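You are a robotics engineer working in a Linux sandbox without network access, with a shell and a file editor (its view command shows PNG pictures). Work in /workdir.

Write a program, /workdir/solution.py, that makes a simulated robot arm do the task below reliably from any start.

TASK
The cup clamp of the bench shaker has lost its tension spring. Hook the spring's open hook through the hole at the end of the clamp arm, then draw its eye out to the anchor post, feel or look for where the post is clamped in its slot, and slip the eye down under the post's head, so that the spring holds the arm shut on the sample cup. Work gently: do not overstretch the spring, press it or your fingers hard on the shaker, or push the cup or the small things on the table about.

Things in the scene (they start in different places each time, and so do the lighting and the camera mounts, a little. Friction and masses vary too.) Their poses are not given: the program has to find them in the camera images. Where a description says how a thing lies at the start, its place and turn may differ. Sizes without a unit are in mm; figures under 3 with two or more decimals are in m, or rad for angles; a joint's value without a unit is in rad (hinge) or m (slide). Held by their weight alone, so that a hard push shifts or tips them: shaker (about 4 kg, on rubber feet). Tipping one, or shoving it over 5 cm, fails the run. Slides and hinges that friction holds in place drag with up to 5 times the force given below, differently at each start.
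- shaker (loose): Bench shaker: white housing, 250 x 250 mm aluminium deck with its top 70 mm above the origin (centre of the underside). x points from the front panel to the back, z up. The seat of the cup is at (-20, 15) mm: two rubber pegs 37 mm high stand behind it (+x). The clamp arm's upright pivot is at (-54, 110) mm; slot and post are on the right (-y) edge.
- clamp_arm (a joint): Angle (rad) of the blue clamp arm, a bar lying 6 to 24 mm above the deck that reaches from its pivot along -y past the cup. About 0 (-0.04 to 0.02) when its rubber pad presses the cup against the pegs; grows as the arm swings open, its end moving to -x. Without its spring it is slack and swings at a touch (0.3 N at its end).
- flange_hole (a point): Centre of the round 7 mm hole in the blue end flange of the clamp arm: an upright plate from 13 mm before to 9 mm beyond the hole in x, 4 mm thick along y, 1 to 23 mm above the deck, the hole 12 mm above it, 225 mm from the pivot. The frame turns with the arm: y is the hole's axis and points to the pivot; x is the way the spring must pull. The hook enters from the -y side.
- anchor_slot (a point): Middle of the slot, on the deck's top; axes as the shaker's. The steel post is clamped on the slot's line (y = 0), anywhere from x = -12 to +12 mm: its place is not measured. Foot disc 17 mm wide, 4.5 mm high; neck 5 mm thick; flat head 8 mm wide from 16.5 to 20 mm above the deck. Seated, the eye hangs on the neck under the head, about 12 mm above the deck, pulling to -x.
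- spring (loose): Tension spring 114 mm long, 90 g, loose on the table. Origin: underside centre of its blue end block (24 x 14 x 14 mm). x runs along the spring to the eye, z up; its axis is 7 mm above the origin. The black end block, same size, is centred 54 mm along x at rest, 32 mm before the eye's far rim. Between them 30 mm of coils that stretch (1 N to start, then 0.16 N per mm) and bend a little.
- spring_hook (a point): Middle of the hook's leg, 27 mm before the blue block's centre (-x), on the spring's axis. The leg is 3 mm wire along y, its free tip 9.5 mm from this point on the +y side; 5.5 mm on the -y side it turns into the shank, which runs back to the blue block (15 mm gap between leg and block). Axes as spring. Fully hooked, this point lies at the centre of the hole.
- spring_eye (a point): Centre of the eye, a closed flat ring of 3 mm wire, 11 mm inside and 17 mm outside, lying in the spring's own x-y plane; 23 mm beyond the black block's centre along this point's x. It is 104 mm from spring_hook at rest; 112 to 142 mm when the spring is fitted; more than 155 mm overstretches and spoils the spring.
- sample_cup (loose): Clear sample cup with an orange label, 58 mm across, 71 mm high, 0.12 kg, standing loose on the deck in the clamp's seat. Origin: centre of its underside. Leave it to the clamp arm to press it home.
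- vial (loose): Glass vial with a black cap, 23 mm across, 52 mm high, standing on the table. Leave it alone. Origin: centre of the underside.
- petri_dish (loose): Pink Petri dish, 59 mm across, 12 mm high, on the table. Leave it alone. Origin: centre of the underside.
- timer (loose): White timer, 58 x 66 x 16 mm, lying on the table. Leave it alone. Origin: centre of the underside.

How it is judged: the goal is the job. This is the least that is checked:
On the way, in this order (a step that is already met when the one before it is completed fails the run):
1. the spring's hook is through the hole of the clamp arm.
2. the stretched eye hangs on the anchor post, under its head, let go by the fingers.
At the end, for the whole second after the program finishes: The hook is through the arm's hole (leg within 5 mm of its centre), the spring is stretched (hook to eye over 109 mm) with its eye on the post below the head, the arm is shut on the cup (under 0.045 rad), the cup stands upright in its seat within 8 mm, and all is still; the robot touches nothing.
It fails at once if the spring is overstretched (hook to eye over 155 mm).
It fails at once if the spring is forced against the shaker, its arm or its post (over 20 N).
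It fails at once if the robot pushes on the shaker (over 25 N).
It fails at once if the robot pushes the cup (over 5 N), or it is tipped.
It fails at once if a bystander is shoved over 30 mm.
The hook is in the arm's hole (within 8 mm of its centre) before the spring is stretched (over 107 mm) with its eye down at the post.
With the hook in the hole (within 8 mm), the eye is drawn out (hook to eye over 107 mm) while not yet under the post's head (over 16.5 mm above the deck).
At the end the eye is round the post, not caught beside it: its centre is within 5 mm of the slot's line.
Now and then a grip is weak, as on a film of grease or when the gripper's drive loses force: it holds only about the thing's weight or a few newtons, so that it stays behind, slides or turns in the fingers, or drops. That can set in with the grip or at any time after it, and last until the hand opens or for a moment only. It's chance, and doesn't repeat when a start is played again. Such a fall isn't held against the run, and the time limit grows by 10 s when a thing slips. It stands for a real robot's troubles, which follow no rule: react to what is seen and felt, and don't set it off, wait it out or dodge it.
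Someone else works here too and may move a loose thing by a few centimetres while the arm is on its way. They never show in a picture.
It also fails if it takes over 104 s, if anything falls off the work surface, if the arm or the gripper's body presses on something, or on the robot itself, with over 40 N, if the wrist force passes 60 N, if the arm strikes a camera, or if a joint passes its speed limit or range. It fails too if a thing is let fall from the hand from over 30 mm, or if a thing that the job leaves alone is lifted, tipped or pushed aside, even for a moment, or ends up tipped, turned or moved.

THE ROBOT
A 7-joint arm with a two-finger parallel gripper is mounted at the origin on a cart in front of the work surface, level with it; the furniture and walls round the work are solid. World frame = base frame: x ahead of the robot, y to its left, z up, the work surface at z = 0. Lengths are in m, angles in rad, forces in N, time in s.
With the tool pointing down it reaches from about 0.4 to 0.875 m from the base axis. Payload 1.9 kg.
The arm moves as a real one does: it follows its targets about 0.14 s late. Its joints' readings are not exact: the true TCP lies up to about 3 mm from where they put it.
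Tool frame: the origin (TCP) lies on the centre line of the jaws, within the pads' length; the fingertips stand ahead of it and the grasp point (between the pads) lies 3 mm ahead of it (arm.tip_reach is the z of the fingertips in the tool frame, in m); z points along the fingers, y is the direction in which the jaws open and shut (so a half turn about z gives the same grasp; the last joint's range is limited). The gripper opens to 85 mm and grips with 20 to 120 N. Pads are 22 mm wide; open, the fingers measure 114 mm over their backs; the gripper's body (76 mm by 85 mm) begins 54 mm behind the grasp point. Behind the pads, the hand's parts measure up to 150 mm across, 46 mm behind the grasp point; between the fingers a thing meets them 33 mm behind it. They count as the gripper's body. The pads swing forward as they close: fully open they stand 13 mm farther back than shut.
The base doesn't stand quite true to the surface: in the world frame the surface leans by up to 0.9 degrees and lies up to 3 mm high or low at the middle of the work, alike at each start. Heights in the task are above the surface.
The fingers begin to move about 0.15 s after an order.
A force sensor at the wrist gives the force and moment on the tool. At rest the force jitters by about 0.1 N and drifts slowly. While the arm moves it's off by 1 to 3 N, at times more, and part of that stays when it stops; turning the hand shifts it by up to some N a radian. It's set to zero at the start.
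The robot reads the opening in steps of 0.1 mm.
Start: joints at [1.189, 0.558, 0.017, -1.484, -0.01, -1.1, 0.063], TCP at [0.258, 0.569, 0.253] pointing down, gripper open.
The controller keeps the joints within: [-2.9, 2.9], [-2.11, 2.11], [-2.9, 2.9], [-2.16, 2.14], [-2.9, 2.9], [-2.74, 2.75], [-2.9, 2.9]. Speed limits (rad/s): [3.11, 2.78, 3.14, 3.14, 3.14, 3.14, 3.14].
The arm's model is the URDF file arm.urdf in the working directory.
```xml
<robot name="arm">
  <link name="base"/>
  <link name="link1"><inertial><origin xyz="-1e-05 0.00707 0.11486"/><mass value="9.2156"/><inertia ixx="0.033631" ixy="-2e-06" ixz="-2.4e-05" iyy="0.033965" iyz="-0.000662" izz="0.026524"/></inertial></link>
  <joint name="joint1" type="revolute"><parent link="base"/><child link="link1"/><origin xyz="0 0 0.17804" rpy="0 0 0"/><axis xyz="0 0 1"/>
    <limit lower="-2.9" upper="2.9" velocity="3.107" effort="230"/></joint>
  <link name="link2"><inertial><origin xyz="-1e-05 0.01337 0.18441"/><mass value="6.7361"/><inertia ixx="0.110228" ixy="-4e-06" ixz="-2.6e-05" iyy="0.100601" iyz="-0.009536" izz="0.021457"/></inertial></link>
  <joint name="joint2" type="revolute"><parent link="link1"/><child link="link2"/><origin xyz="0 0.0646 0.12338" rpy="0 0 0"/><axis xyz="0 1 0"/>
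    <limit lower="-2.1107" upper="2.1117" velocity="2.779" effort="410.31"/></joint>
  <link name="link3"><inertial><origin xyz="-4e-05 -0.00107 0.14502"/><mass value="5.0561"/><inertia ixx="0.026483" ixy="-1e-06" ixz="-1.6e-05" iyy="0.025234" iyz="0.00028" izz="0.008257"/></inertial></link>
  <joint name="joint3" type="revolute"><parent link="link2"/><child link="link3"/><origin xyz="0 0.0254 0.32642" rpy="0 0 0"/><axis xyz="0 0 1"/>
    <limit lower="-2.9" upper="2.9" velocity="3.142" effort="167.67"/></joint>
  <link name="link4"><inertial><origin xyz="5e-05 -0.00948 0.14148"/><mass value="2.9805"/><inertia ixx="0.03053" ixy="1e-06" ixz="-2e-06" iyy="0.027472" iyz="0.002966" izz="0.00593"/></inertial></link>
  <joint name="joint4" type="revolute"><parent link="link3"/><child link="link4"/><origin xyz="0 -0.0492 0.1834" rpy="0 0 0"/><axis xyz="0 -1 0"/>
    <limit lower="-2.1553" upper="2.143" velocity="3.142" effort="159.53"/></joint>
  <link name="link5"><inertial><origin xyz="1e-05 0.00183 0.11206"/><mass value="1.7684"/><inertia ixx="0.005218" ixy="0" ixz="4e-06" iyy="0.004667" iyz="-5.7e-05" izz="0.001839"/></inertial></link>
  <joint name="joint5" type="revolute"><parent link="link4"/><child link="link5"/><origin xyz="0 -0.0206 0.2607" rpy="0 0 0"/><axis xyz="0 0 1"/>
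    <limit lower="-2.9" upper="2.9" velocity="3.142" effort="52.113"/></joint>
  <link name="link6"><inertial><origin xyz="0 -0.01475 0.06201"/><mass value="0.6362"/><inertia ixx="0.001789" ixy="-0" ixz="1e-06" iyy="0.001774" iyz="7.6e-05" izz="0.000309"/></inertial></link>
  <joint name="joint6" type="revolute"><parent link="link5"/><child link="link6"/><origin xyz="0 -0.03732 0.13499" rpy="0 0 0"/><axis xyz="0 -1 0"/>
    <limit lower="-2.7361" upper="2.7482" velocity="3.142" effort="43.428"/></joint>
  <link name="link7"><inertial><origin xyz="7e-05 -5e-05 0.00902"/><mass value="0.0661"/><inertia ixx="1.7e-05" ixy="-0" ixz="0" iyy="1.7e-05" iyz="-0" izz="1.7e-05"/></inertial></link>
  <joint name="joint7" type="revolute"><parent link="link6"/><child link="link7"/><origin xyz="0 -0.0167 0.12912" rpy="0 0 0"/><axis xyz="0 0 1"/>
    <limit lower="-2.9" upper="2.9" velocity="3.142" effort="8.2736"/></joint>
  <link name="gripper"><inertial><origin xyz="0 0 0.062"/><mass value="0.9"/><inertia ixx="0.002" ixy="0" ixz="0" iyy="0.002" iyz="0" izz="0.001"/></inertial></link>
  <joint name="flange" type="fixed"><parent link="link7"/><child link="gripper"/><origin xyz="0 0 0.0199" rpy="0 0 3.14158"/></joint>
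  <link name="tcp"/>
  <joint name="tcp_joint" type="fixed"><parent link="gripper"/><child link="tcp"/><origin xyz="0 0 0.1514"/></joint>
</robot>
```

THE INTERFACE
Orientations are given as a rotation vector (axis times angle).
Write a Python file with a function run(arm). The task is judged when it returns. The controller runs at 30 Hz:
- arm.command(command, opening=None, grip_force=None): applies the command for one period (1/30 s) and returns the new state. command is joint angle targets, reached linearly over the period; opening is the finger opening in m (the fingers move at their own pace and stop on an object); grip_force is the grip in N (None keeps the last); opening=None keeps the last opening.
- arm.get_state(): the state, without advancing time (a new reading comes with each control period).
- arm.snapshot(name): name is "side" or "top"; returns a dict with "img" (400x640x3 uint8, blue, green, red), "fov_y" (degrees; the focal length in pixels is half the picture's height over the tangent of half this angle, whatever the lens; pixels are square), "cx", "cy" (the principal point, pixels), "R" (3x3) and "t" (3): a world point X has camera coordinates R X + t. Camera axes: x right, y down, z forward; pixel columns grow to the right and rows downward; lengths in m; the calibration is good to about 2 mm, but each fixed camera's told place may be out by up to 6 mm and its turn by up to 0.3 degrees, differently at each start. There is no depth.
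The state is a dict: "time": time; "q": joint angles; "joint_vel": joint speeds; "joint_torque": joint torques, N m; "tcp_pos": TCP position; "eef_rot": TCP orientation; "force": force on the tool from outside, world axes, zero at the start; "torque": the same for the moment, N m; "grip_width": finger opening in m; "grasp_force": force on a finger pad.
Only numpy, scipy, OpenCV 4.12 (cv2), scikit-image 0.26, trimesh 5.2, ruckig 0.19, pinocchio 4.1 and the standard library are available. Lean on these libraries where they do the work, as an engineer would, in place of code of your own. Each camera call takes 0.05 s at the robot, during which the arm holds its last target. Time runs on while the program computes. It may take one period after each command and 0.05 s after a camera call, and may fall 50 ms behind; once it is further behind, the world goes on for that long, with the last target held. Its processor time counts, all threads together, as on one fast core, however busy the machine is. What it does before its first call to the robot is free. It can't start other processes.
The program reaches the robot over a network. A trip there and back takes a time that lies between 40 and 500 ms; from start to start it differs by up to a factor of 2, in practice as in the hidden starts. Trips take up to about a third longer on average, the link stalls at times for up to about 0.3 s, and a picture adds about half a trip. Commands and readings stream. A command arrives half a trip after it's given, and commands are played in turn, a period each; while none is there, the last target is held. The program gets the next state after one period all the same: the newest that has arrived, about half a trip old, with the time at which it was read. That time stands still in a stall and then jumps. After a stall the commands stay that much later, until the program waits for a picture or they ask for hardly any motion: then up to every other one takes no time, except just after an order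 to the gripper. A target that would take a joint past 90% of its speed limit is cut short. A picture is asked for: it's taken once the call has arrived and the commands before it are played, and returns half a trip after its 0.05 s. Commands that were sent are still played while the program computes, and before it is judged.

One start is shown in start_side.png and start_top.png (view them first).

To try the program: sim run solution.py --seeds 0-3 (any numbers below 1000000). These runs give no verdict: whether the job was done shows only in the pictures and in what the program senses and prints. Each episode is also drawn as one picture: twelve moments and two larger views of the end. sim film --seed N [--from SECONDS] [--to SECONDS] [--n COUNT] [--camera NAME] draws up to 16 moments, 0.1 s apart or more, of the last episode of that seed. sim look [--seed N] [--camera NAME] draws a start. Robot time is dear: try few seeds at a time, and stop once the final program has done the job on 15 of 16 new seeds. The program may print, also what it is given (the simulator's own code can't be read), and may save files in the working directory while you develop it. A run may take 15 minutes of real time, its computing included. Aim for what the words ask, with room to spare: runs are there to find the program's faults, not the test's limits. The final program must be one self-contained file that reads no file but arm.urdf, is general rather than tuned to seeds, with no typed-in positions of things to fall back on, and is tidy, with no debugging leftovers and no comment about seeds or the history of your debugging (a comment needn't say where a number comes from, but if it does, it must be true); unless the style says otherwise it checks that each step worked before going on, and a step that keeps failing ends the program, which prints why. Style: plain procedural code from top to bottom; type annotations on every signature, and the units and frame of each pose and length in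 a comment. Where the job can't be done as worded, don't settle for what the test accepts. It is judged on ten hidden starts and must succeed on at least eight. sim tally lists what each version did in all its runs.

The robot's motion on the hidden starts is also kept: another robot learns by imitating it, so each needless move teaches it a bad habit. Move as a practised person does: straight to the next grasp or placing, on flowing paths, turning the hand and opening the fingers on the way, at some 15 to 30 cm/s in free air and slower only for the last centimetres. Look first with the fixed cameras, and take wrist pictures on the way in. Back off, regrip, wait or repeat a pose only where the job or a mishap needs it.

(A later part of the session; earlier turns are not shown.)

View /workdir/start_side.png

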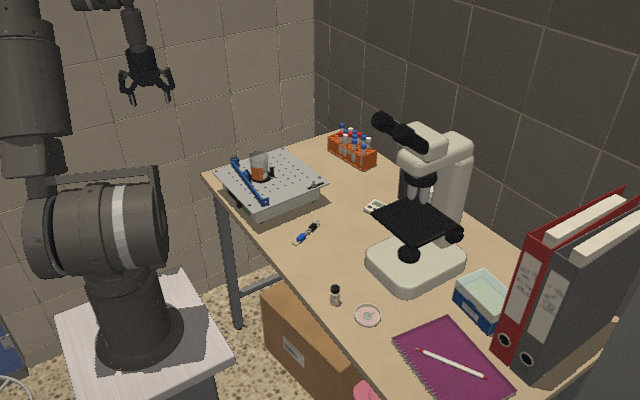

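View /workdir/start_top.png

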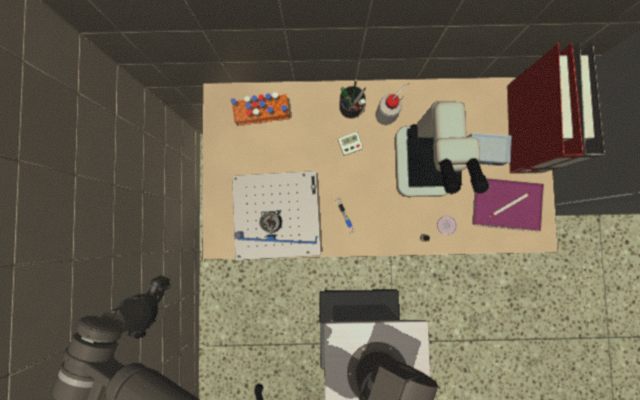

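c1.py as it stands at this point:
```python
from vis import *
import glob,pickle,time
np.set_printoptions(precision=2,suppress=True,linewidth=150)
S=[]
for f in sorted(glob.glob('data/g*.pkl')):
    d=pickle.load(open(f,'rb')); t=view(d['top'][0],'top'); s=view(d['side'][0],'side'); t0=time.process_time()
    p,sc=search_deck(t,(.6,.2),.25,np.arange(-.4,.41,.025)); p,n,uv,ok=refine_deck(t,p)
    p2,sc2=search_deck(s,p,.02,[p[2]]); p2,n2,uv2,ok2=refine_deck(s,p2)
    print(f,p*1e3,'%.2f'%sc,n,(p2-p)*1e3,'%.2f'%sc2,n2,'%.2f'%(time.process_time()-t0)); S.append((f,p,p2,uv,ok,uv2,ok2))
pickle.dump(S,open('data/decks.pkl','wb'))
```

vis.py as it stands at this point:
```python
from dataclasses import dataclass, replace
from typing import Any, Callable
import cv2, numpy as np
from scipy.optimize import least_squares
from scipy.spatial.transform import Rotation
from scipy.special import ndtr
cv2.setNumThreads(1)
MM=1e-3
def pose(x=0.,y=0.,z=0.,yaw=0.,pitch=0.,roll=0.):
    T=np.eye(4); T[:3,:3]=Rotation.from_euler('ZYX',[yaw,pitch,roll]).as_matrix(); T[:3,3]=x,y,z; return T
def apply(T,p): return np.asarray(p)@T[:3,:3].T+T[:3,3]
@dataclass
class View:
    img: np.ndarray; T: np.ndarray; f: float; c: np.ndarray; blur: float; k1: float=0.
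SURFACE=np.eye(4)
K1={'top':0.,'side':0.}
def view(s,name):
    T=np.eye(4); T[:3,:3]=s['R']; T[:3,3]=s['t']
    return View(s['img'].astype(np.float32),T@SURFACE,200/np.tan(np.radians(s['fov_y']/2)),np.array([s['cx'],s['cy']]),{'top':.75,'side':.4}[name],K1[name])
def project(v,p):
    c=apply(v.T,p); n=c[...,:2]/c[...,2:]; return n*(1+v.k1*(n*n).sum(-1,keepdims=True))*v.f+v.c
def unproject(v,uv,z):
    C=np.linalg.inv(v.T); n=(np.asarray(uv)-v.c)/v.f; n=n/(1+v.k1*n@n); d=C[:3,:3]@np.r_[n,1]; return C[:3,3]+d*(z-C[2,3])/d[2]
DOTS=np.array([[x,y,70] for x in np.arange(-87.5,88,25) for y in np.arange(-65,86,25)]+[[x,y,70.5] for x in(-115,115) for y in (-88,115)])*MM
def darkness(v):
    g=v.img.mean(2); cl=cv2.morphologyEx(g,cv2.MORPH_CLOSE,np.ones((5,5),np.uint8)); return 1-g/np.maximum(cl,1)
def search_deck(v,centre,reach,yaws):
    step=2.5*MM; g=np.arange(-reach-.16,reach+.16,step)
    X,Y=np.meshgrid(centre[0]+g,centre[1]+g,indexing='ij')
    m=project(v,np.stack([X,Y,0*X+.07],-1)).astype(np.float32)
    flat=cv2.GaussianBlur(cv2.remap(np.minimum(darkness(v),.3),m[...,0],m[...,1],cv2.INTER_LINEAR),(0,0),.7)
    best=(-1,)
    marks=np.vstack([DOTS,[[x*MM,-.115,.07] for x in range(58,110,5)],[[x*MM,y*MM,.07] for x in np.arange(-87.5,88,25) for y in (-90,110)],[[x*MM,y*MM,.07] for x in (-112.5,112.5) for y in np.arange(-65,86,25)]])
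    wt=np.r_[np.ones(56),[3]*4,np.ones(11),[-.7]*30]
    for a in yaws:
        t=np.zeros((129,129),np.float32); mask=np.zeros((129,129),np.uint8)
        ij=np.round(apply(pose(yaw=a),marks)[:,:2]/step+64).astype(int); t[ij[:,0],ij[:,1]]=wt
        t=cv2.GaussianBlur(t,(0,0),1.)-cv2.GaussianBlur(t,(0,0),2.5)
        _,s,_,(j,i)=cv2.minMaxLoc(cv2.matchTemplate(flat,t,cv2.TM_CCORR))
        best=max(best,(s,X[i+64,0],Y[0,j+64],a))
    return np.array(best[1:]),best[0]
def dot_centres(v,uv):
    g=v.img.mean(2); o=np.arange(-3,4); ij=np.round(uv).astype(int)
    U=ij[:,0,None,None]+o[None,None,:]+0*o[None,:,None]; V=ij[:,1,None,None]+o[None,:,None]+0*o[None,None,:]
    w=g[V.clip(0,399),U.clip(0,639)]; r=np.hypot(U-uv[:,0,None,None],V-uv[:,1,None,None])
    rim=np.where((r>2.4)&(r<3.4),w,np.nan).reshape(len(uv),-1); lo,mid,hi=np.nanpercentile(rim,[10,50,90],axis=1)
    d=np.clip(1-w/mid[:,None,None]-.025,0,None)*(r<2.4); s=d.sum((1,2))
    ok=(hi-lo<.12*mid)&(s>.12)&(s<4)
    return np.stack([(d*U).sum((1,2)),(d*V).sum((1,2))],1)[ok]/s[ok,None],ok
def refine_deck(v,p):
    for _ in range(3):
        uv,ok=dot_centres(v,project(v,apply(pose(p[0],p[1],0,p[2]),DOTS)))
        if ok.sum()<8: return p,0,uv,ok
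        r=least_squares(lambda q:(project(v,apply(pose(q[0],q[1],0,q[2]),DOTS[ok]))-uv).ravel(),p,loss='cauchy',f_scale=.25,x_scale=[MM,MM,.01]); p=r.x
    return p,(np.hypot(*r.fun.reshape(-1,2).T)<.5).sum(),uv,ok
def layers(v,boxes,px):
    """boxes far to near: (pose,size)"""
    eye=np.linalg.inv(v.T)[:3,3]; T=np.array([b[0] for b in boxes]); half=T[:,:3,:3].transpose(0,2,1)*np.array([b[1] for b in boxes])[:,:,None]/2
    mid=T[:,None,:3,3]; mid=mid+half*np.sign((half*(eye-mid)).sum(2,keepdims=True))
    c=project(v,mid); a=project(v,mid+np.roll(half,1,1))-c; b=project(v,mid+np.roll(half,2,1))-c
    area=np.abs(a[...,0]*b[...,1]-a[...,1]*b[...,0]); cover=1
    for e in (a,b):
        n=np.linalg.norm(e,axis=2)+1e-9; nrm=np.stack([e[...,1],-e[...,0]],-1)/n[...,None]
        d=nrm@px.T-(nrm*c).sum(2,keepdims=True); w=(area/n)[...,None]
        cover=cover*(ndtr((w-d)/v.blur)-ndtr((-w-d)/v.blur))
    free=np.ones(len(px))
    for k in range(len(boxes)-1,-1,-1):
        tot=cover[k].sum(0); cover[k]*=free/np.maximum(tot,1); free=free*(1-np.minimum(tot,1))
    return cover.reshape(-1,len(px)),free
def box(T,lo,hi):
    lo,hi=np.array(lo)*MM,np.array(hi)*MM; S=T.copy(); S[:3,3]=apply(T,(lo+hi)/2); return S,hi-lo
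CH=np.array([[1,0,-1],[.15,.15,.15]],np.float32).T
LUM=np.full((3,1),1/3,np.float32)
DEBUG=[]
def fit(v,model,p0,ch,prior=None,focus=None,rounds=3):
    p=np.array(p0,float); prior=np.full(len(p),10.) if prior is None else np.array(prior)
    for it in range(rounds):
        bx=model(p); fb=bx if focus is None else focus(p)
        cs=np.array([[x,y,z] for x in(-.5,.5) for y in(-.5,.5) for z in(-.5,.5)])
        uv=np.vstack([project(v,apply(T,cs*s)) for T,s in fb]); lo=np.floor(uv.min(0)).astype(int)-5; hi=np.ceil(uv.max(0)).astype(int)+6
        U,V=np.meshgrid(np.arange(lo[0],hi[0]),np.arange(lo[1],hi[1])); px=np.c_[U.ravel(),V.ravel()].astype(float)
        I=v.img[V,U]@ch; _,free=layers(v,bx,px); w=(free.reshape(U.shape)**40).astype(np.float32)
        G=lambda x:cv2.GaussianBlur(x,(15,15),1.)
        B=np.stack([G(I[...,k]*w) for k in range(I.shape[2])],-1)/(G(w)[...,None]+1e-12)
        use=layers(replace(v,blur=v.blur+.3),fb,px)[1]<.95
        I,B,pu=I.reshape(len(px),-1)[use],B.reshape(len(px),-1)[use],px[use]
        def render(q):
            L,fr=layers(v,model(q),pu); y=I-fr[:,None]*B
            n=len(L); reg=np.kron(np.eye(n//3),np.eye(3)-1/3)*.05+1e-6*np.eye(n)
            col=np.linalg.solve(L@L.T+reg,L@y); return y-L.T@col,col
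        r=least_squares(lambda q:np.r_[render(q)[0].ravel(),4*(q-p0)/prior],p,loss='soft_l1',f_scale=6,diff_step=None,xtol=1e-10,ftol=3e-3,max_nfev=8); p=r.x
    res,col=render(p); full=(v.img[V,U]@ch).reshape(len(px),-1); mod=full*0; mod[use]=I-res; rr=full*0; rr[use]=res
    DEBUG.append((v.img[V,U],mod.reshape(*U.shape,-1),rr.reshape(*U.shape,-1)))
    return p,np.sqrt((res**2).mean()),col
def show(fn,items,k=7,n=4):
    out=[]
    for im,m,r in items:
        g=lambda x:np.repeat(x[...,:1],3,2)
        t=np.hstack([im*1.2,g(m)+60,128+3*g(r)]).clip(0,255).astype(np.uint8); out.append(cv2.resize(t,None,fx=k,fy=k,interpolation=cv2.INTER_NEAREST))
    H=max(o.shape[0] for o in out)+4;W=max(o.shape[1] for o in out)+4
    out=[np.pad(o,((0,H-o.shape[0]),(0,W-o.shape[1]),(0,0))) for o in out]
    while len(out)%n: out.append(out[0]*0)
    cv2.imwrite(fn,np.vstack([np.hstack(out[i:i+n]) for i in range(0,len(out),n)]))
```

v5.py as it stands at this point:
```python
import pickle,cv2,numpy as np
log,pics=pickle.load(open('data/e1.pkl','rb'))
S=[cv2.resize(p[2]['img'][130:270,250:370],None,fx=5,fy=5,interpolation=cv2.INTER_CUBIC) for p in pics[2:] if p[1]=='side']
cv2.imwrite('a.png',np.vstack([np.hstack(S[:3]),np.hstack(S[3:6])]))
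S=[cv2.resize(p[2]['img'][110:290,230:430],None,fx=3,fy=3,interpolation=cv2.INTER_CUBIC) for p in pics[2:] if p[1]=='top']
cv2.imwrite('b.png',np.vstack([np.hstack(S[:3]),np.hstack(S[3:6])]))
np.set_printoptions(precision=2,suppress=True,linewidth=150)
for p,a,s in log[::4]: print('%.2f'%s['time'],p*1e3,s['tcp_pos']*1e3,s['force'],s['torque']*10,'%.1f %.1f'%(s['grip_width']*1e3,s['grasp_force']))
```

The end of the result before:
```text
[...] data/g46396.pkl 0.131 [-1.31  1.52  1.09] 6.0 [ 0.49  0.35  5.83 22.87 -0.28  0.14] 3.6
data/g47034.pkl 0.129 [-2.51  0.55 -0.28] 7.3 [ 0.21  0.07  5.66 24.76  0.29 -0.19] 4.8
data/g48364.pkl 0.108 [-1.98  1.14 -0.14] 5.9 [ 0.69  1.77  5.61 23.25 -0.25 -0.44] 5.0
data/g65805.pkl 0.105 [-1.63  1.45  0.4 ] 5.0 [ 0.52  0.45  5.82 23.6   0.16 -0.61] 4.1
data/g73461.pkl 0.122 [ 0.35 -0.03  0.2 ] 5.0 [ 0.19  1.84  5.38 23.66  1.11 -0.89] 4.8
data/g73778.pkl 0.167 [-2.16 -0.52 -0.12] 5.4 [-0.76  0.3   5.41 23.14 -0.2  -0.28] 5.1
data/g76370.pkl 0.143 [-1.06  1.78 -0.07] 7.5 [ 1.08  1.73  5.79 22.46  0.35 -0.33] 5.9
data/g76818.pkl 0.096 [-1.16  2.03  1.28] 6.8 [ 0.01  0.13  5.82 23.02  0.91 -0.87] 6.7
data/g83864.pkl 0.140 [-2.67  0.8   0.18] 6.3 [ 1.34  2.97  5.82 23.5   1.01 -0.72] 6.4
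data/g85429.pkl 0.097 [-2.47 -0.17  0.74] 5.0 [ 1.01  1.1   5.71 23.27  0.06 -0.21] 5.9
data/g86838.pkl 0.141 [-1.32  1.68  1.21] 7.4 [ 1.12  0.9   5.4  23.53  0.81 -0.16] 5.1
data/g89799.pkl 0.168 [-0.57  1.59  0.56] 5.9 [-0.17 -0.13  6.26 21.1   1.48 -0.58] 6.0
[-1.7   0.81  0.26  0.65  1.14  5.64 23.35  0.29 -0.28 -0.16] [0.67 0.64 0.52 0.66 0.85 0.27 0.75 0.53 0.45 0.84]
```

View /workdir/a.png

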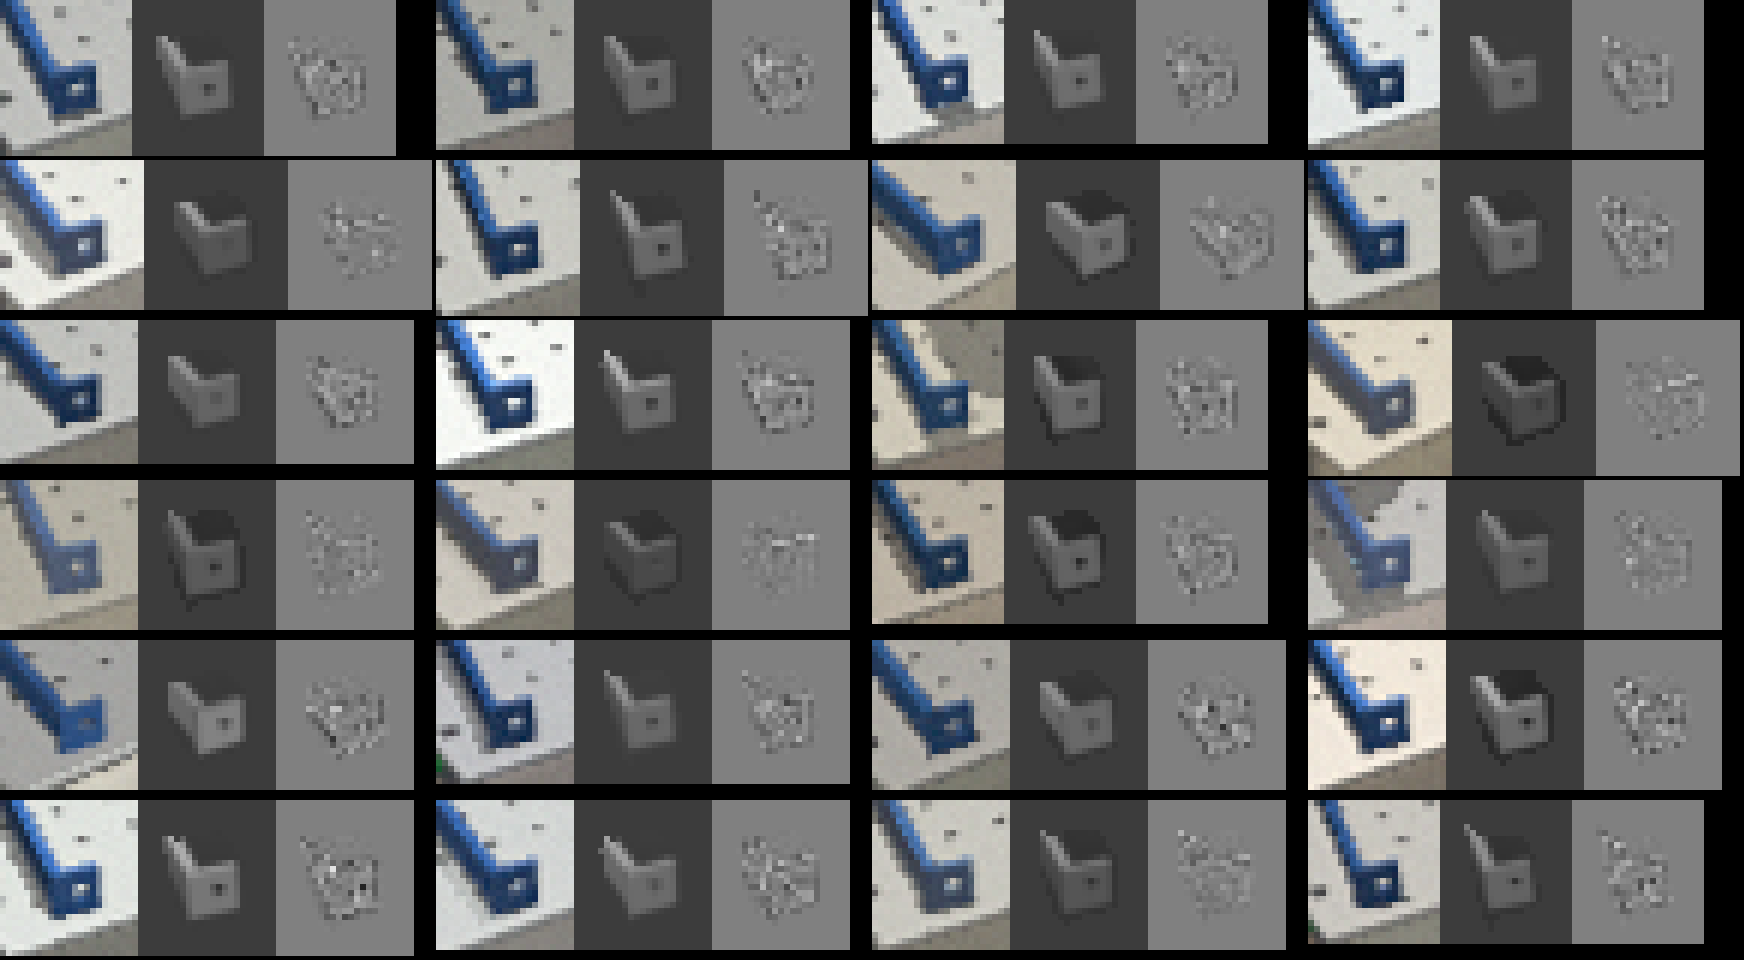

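```bash
cd /workdir; export OMP_NUM_THREADS=1 OPENBLAS_NUM_THREADS=1
sed -i 's/^SURFACE=np.eye(4)/SURFACE=pose(.55,.15,-1.3e-3,0,3.5e-3,-4.1e-3)@pose(-.55,-.15)/' vis.py; python c1.py >/dev/null
cat > c4.py <<'E'
from vis import *
import pickle
np.set_printoptions(precision=2,suppress=True,linewidth=150)
S=pickle.load(open('data/decks.pkl','rb')); R=[]; D1=[];D2=[]
for f,p,p2,*_ in S:
    d=pickle.load(open(f,'rb')); t,s=view(d['top'][0],'top'),view(d['side'][0],'side'); row=[]
    for v,pp,D in((t,p,D1),(s,p2,D2)):
        T=pose(pp[0],pp[1],.07,pp[2])@pose(.083,-.115)
        def m(q):
            F=T@pose(q[0]*MM,q[1]*MM); P=F@pose(q[2]*MM); eye=np.linalg.inv(v.T)[:3,3]-P[:3,3]
            P[:3,:3]=pose(yaw=np.arctan2(eye[1],eye[0]) if v is s else pp[2])[:3,:3]
            return [box(F,(-q[3],-q[4],0),(q[3],q[4],.2)),box(P,(-7.5,-7.5,0),(7.5,7.5,4.5)),box(P,(-2,-2.4,4.5),(2,2.4,16.5)),box(P,(-3.4,-3.7,16.5),(3.4,3.7,20))]
        def mm(q): return m(q)
        def cost(x):
            bx=m([0,0,x,27,4.5]); c=project(v,T[:3,3]+[0,0,.005]).round(); U,V=np.meshgrid(np.arange(-14,15)+int(c[0]),np.arange(-14,15)+int(c[1])); px=np.c_[U.ravel(),V.ravel()]
            loc=apply(np.linalg.inv(T),np.array([unproject(v,u,.07) for u in px])); k=(loc[:,1]>-.007)&(abs(loc[:,0])<.035)&(loc[:,1]<.04)
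            L,fr=layers(v,bx,px[k]); A=np.vstack([L,fr]).T; y=v.img[V,U].mean(2).ravel()[k]; return ((A@np.linalg.lstsq(A,y,rcond=1e-2)[0]-y)**2).sum()
        x0=min(range(-14,15,2),key=cost)
        q,e,_=fit(v,m,[0,0,x0,27,4.5],LUM,prior=[1,1,10,1,1]); D.append(DEBUG[-1]); row+=[*q,e]
    print(f,np.array(row),'%.2f'%(row[2]-row[8])); R.append(row+[row[2]-row[8]])
print(np.mean(R,0),'\n',np.std(R,0)); show('a.png',D2,6,3); show('b.png',D1,7,4)
E
python c4.py
```

View /workdir/a.png

View /workdir/b.png

```text
data/g0.pkl [ 0.12  0.33  9.91 26.2   3.45 11.93 -0.99  0.31  9.99 26.86  3.76 16.17] -0.08
data/g02200.pkl [-0.29  0.64  5.18 26.45  3.96  6.9  -0.05  0.24  4.85 26.76  3.92 13.57] 0.32
data/g1.pkl [ 0.21  0.37  5.33 26.72  3.26 12.9   0.04 -0.07  6.31 27.2   3.72 15.67] -0.98
data/g10082.pkl [ 0.06  0.55 -6.38 26.48  3.82  8.72 -0.93 -0.73 -6.2  27.6   6.02 21.5 ] -0.18
data/g10963.pkl [ 0.18  0.4   9.63 26.48  3.75 13.08 -0.83 -0.29 10.05 27.06  4.36 18.44] -0.42
data/g13938.pkl [-0.14  0.19 -7.46 26.75  4.01  7.61 -0.14 -0.45 -9.16 27.35  5.43 20.36] 1.71
data/g2.pkl [-0.25  0.4  -1.86 26.56  3.84  5.97 -0.03  0.36 -2.16 26.99  4.23 14.56] 0.30
data/g21132.pkl [  0.18   0.34 -11.51  26.68   3.71   8.94  -0.03  -0.01 -11.52  27.44   5.17  19.44] 0.01
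data/g3.pkl [ 0.31  0.76 -1.99 26.78  3.9  15.68 -0.66  0.58 -2.06 27.86  5.73 16.4 ] 0.07
data/g35939.pkl [-0.22  0.41  9.02 26.55  3.8   9.42  0.26 -0.85  7.89 27.69  6.43 21.18] 1.13
data/g37122.pkl [ 0.57  0.48  7.93 26.39  3.56  7.63 -0.01  0.01  8.1  27.02  3.86 16.82] -0.17
data/g43839.pkl [ 0.27  0.38 -3.01 26.91  3.52 13.85 -0.11 -0.   -3.62 27.21  4.76 17.88] 0.61
data/g46396.pkl [-0.21  0.42 -8.99 26.7   3.89  6.94 -0.23 -0.81 -8.68 27.42  5.15  6.98] -0.31
data/g47034.pkl [ 0.1   0.3  11.49 26.47  3.16 15.98  0.   -0.   11.94 27.25  4.12 15.12] -0.45
data/g48364.pkl [-0.23  0.69 -2.05 26.52  3.8  11.32 -0.9  -0.25 -2.32 27.02  5.65 16.11] 0.26
data/g65805.pkl [-0.28  0.38 10.68 26.63  3.75  9.61 -0.04 -0.28  9.78 27.69  4.08 12.99] 0.91
data/g73461.pkl [  0.04  -0.24 -10.02  26.99   4.03   6.61  -0.61  -0.   -10.21  27.23   4.86  15.02] 0.20
data/g73778.pkl [-0.03  0.48  3.32 26.52  3.8   9.47 -0.27  0.38  3.74 27.1   3.99 15.9 ] -0.42
data/g76370.pkl [-0.03  0.06  1.15 26.64  3.96  5.96 -1.18  0.3   2.43 26.75  4.45 13.66] -1.28
data/g76818.pkl [ 0.01  0.74 -2.95 26.37  3.75  8.11  0.16 -0.91 -3.02 27.66  4.54 18.92] 0.07
data/g83864.pkl [ 0.24 -0.07 11.55 26.79  4.05  7.57 -0.52 -0.33 10.02 27.38  5.37 24.25] 1.53
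data/g85429.pkl [-0.   -0.03 10.19 27.13  3.94  6.57 -0.02 -0.04 10.42 27.28  4.36 18.3 ] -0.23
data/g86838.pkl [-0.38  1.09 -2.89 26.17  3.6  11.85 -0.    0.   -4.   27.35  4.47 16.78] 1.11
data/g89799.pkl [-0.59  0.97  2.   26.44  3.38 11.74 -0.22 -1.4   1.21 27.51  5.15 17.55] 0.79
[-0.01  0.42  1.59 26.6   3.74  9.77 -0.3  -0.18  1.41 27.28  4.73 16.82  0.19] 
 [0.26 0.3  7.29 0.22 0.24 2.96 0.4  0.47 7.36 0.29 0.74 3.37 0.72]
```

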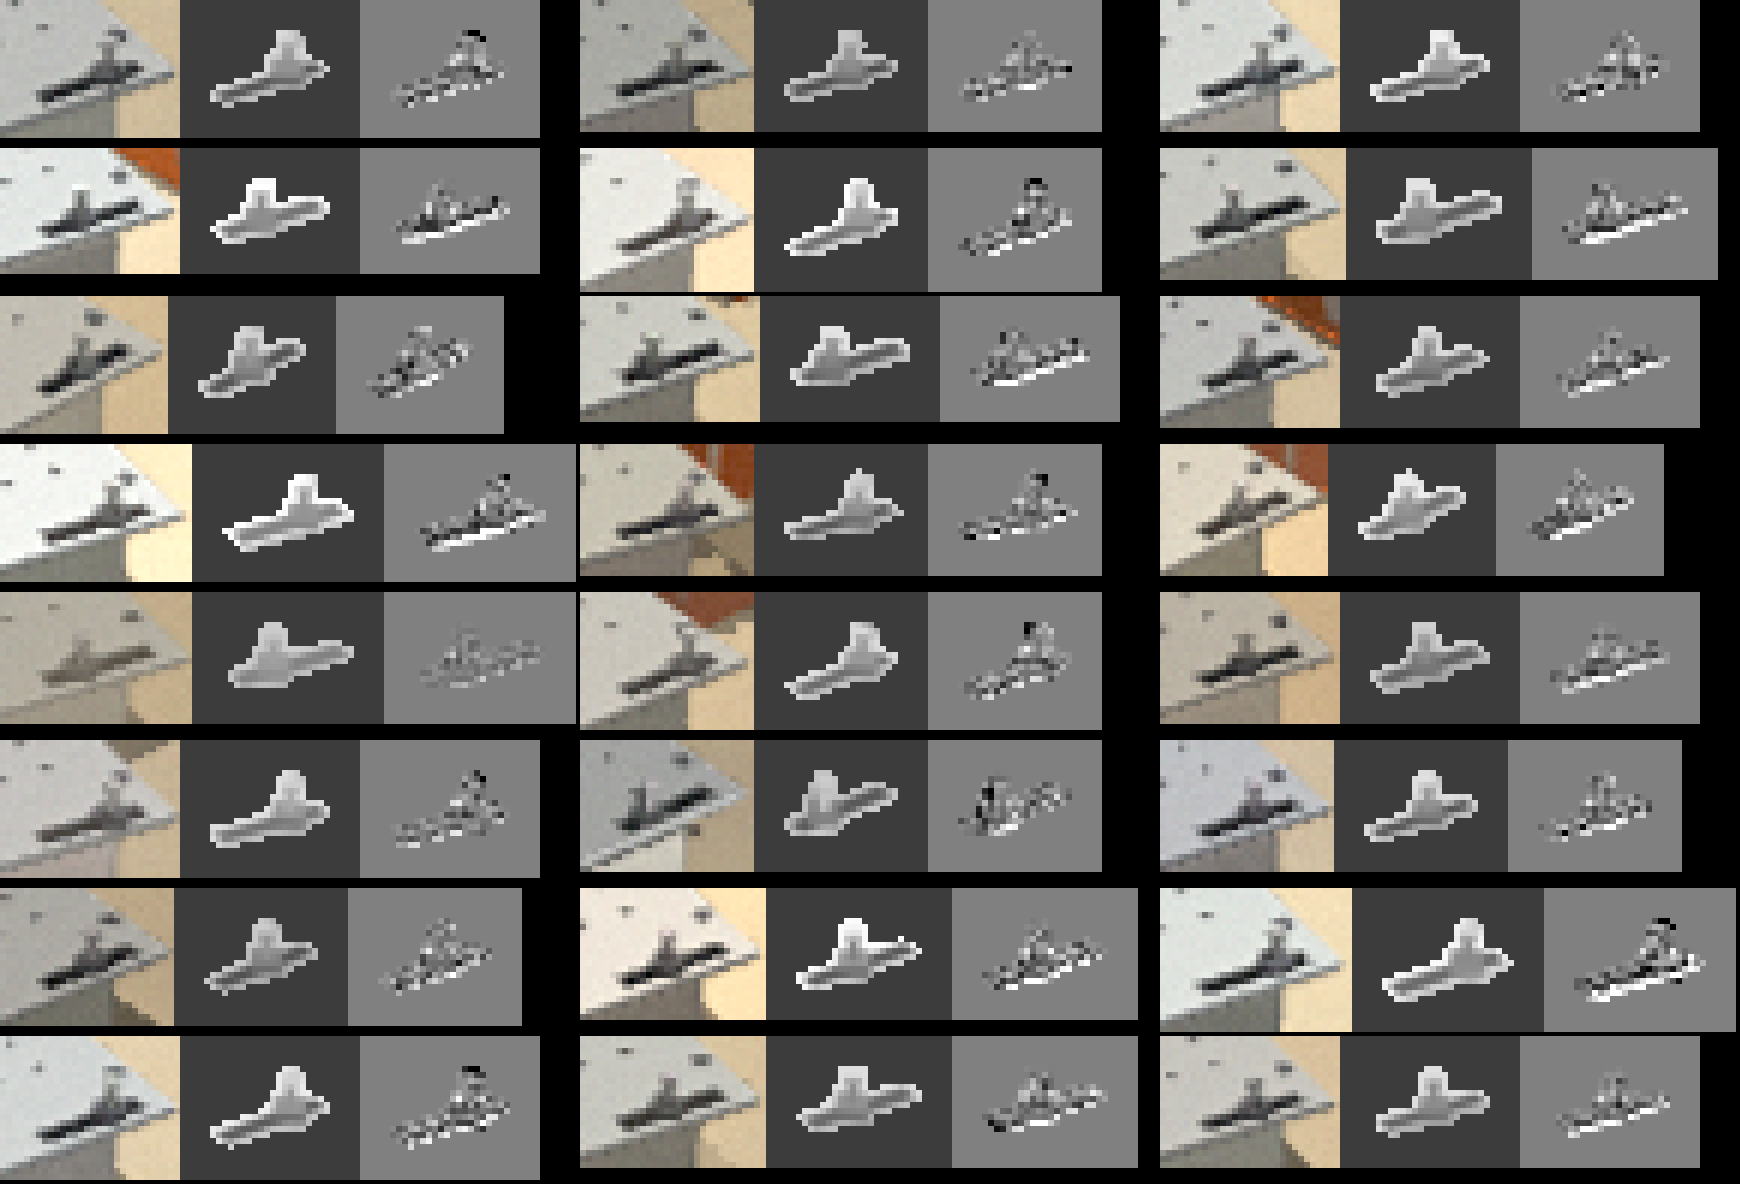

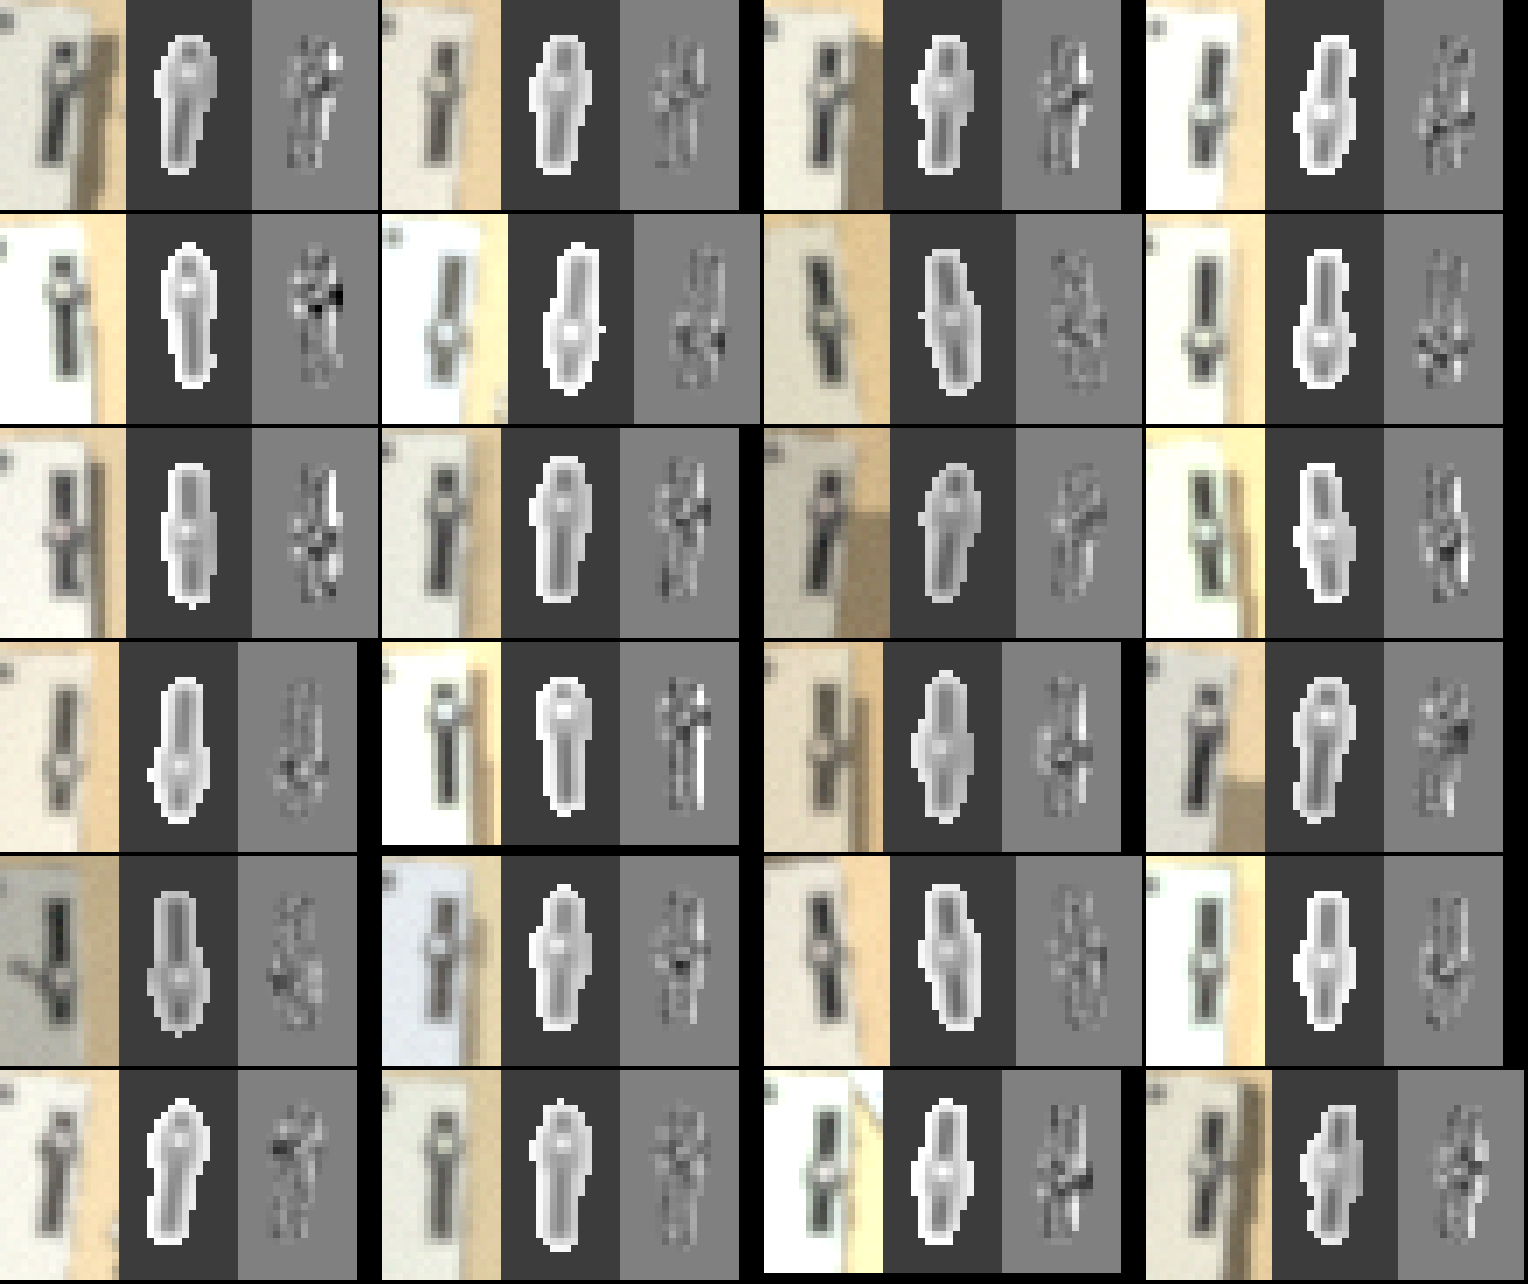

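```bash
cd /workdir; export OMP_NUM_THREADS=1 OPENBLAS_NUM_THREADS=1
sed -i 's/ftol=3e-3,max_nfev=8/ftol=2e-4,max_nfev=10/' vis.py
python - <<'E'
s=open('c4.py').read()
s=s.replace("def mm(q): return m(q)","""def mm(q):
            F=T@pose(q[0]*MM,q[1]*MM)
            return [box(F,(-42,-10,-4),(42,45,0)),box(F,(28,23,0),(36,31,1))]+m(np.r_[q,27,4])""")
s=s.replace("fit(v,m,[0,0,x0,27,4.5],LUM,prior=[1,1,10,1,1])","fit(v,mm,[0,0,x0],LUM,prior=[1,1,10],focus=lambda q:mm(q)[2:],rounds=2)").replace("row[8]","row[6]")
open('c4.py','w').write(s)
E
python c4.py | tail -26
cat > c5.py <<'E'
from vis import *
import pickle,time
np.set_printoptions(precision=2,suppress=True,linewidth=150)
log,pics=pickle.load(open('data/e1.pkl','rb'))
for p in pics[2:]:
    if p[1]!='side': continue
    v=view(p[2],'side'); s=p[3]; T=np.eye(4); T[:3,:3]=Rotation.from_rotvec(s['eef_rot']).as_matrix()@np.diag([1,-1,-1]); T[:3,3]=s['tcp_pos']; T=np.linalg.inv(SURFACE)@T
    w=s['grip_width']*1e3; tip=-22+57.5-np.sqrt(57.5**2-(w/2-5.7)**2); held=w<20
    def m(q):
        F=pose(q[0]*MM,q[1]*MM)@T; h=w/2
        b=[box(F,(-11,h,tip),(11,h+7,tip+38))]
        if held: b+=[box(F@pose(q[2]*MM),(-42,-5,-18.5),(-12,5,-8.5)),box(F@pose(q[2]*MM),(-12,-7,-20.6),(12,7,-6.6))]
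        return b+[box(F,(-11,-h-7,tip),(11,-h,tip+38)),box(F,(-13,-h-30,tip+36),(13,h+10,tip+70))]
    def foc(q):
        F=pose(q[0]*MM,q[1]*MM)@T; h=w/2; return [box(F,(-11,h,tip),(11,h+7,tip+24)),box(F,(-11,-h-7,tip),(11,-h,tip+22))]
    t0=time.process_time(); q,e,c=fit(v,m,[-8,-5,-4],LUM,focus=foc); out=[p[0],q,e,time.process_time()-t0]
    if held:
        def m2(q):
            F=pose(q[0]*MM,q[1]*MM)@T@pose(-.058,0,-.0136); return [box(F,(12,-5,-5),(42,5,5)),box(F,(-12,-7,-7),(12,7,7))]
        for ch in (CH,CH[:,:1],np.eye(3,dtype=np.float32)*.6):
            q2,e2,_=fit(v,m2,q[:2],ch,focus=lambda q:m2(q)[1:]); out+=[q2]
        DEBUG.pop();DEBUG.pop()
    print(*out)
show('b.png',DEBUG,8,2)
E
python c5.py
```

View /workdir/b.png

```text
data/g0.pkl [ 0.23 -0.11  9.81 10.42 -0.   -0.   10.   14.23] -0.19
data/g02200.pkl [-0.22  0.32  5.12  6.54 -0.23 -0.15  4.91 10.67] 0.21
data/g1.pkl [ 0.33 -0.18  5.03  9.84  0.18 -0.09  5.84 16.71] -0.81
data/g10082.pkl [ 0.09  0.25 -6.51  8.61 -0.   -0.   -6.   17.89] -0.51
data/g10963.pkl [ 0.23 -0.01  9.88 14.67 -1.95 -0.65 10.95 14.  ] -1.07
data/g13938.pkl [-0.12 -0.15 -7.44  8.24 -0.03  0.04 -9.98 15.61] 2.54
data/g2.pkl [-0.11  0.17 -1.92  6.13 -0.    0.   -2.   13.92] 0.08
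data/g21132.pkl [  0.19  -0.01 -11.18   9.93   0.     0.02 -11.81  14.23] 0.64
data/g3.pkl [ 0.22  0.19 -2.13 12.34 -0.01  1.39 -2.05 12.21] -0.08
data/g35939.pkl [-0.18 -0.16  9.06 11.58  0.    0.    8.   17.76] 1.06
data/g37122.pkl [ 0.44  0.04  7.85  8.58 -0.01 -0.    7.95 12.44] -0.10
data/g43839.pkl [ 0.08 -0.15 -2.05 10.75 -0.   -0.   -4.   14.91] 1.95
data/g46396.pkl [-0.11  0.05 -8.94  6.71  0.   -0.31 -9.    7.73] 0.06
data/g47034.pkl [ 0.23 -0.16 11.68 11.9   0.   -0.02 11.71 13.63] -0.03
data/g48364.pkl [-0.33  0.2  -2.19  8.64 -1.69  0.   -2.   13.57] -0.19
data/g65805.pkl [-0.28  0.06 10.68  9.01  0.58 -0.72  9.37 10.92] 1.32
data/g73461.pkl [  0.12  -0.2   -9.88   8.39  -0.     0.02 -10.18  14.82] 0.30
data/g73778.pkl [-0.06 -0.02  3.35  7.47 -0.27  0.27  3.32 12.6 ] 0.03
data/g76370.pkl [ 0.13 -0.13  1.    6.18 -0.91  0.02  1.67 12.01] -0.67
data/g76818.pkl [-0.16  0.36 -2.72  7.48  0.25 -0.87 -3.15 16.06] 0.44
data/g83864.pkl [ 0.29 -0.42 11.53  7.99  0.   -0.   10.   18.41] 1.53
data/g85429.pkl [ 0.01 -0.5  10.4   7.12 -0.   -0.03 10.31 14.8 ] 0.09
data/g86838.pkl [-0.29  0.66 -2.84 12.23  0.   -0.   -4.   15.45] 1.16
data/g89799.pkl [-0.43  0.5   1.68  8.07 -0.19 -1.26  1.16 11.83] 0.52
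[ 0.01  0.02  1.64  9.12 -0.18 -0.1   1.29 14.02  0.34] 
 [0.23 0.27 7.26 2.18 0.55 0.47 7.43 2.45 0.85]
hover [ 1.38  2.47 -4.  ] 25.736392840714444 0.03650874799999998
open [-6.65 -5.06 -4.  ] 18.80019685065593 0.027635103999999966
closed [  0.9    1.4  -12.62] 12.751544348446428 0.05738291899999998 [-4.49 -2.38] [-6.31 -1.57] [-5.18 -3.8 ]
lift [ 0.38  1.48 -0.71] 14.90312599911692 0.07449294400000006 [-6.65 -4.89] [-8.42 -4.69] [-6.17 -6.31]
near [ 0.82  1.7  -7.68] 20.66460167697889 0.06468988199999992 [-4.56  6.4 ] [-4.5  6.3] [2.43 0.34]
post [-0.63  2.97 -1.  ] 19.274640120506533 0.053341533 [-6.57  7.32] [-11.21  -4.14] [-6.14  8.22]
```

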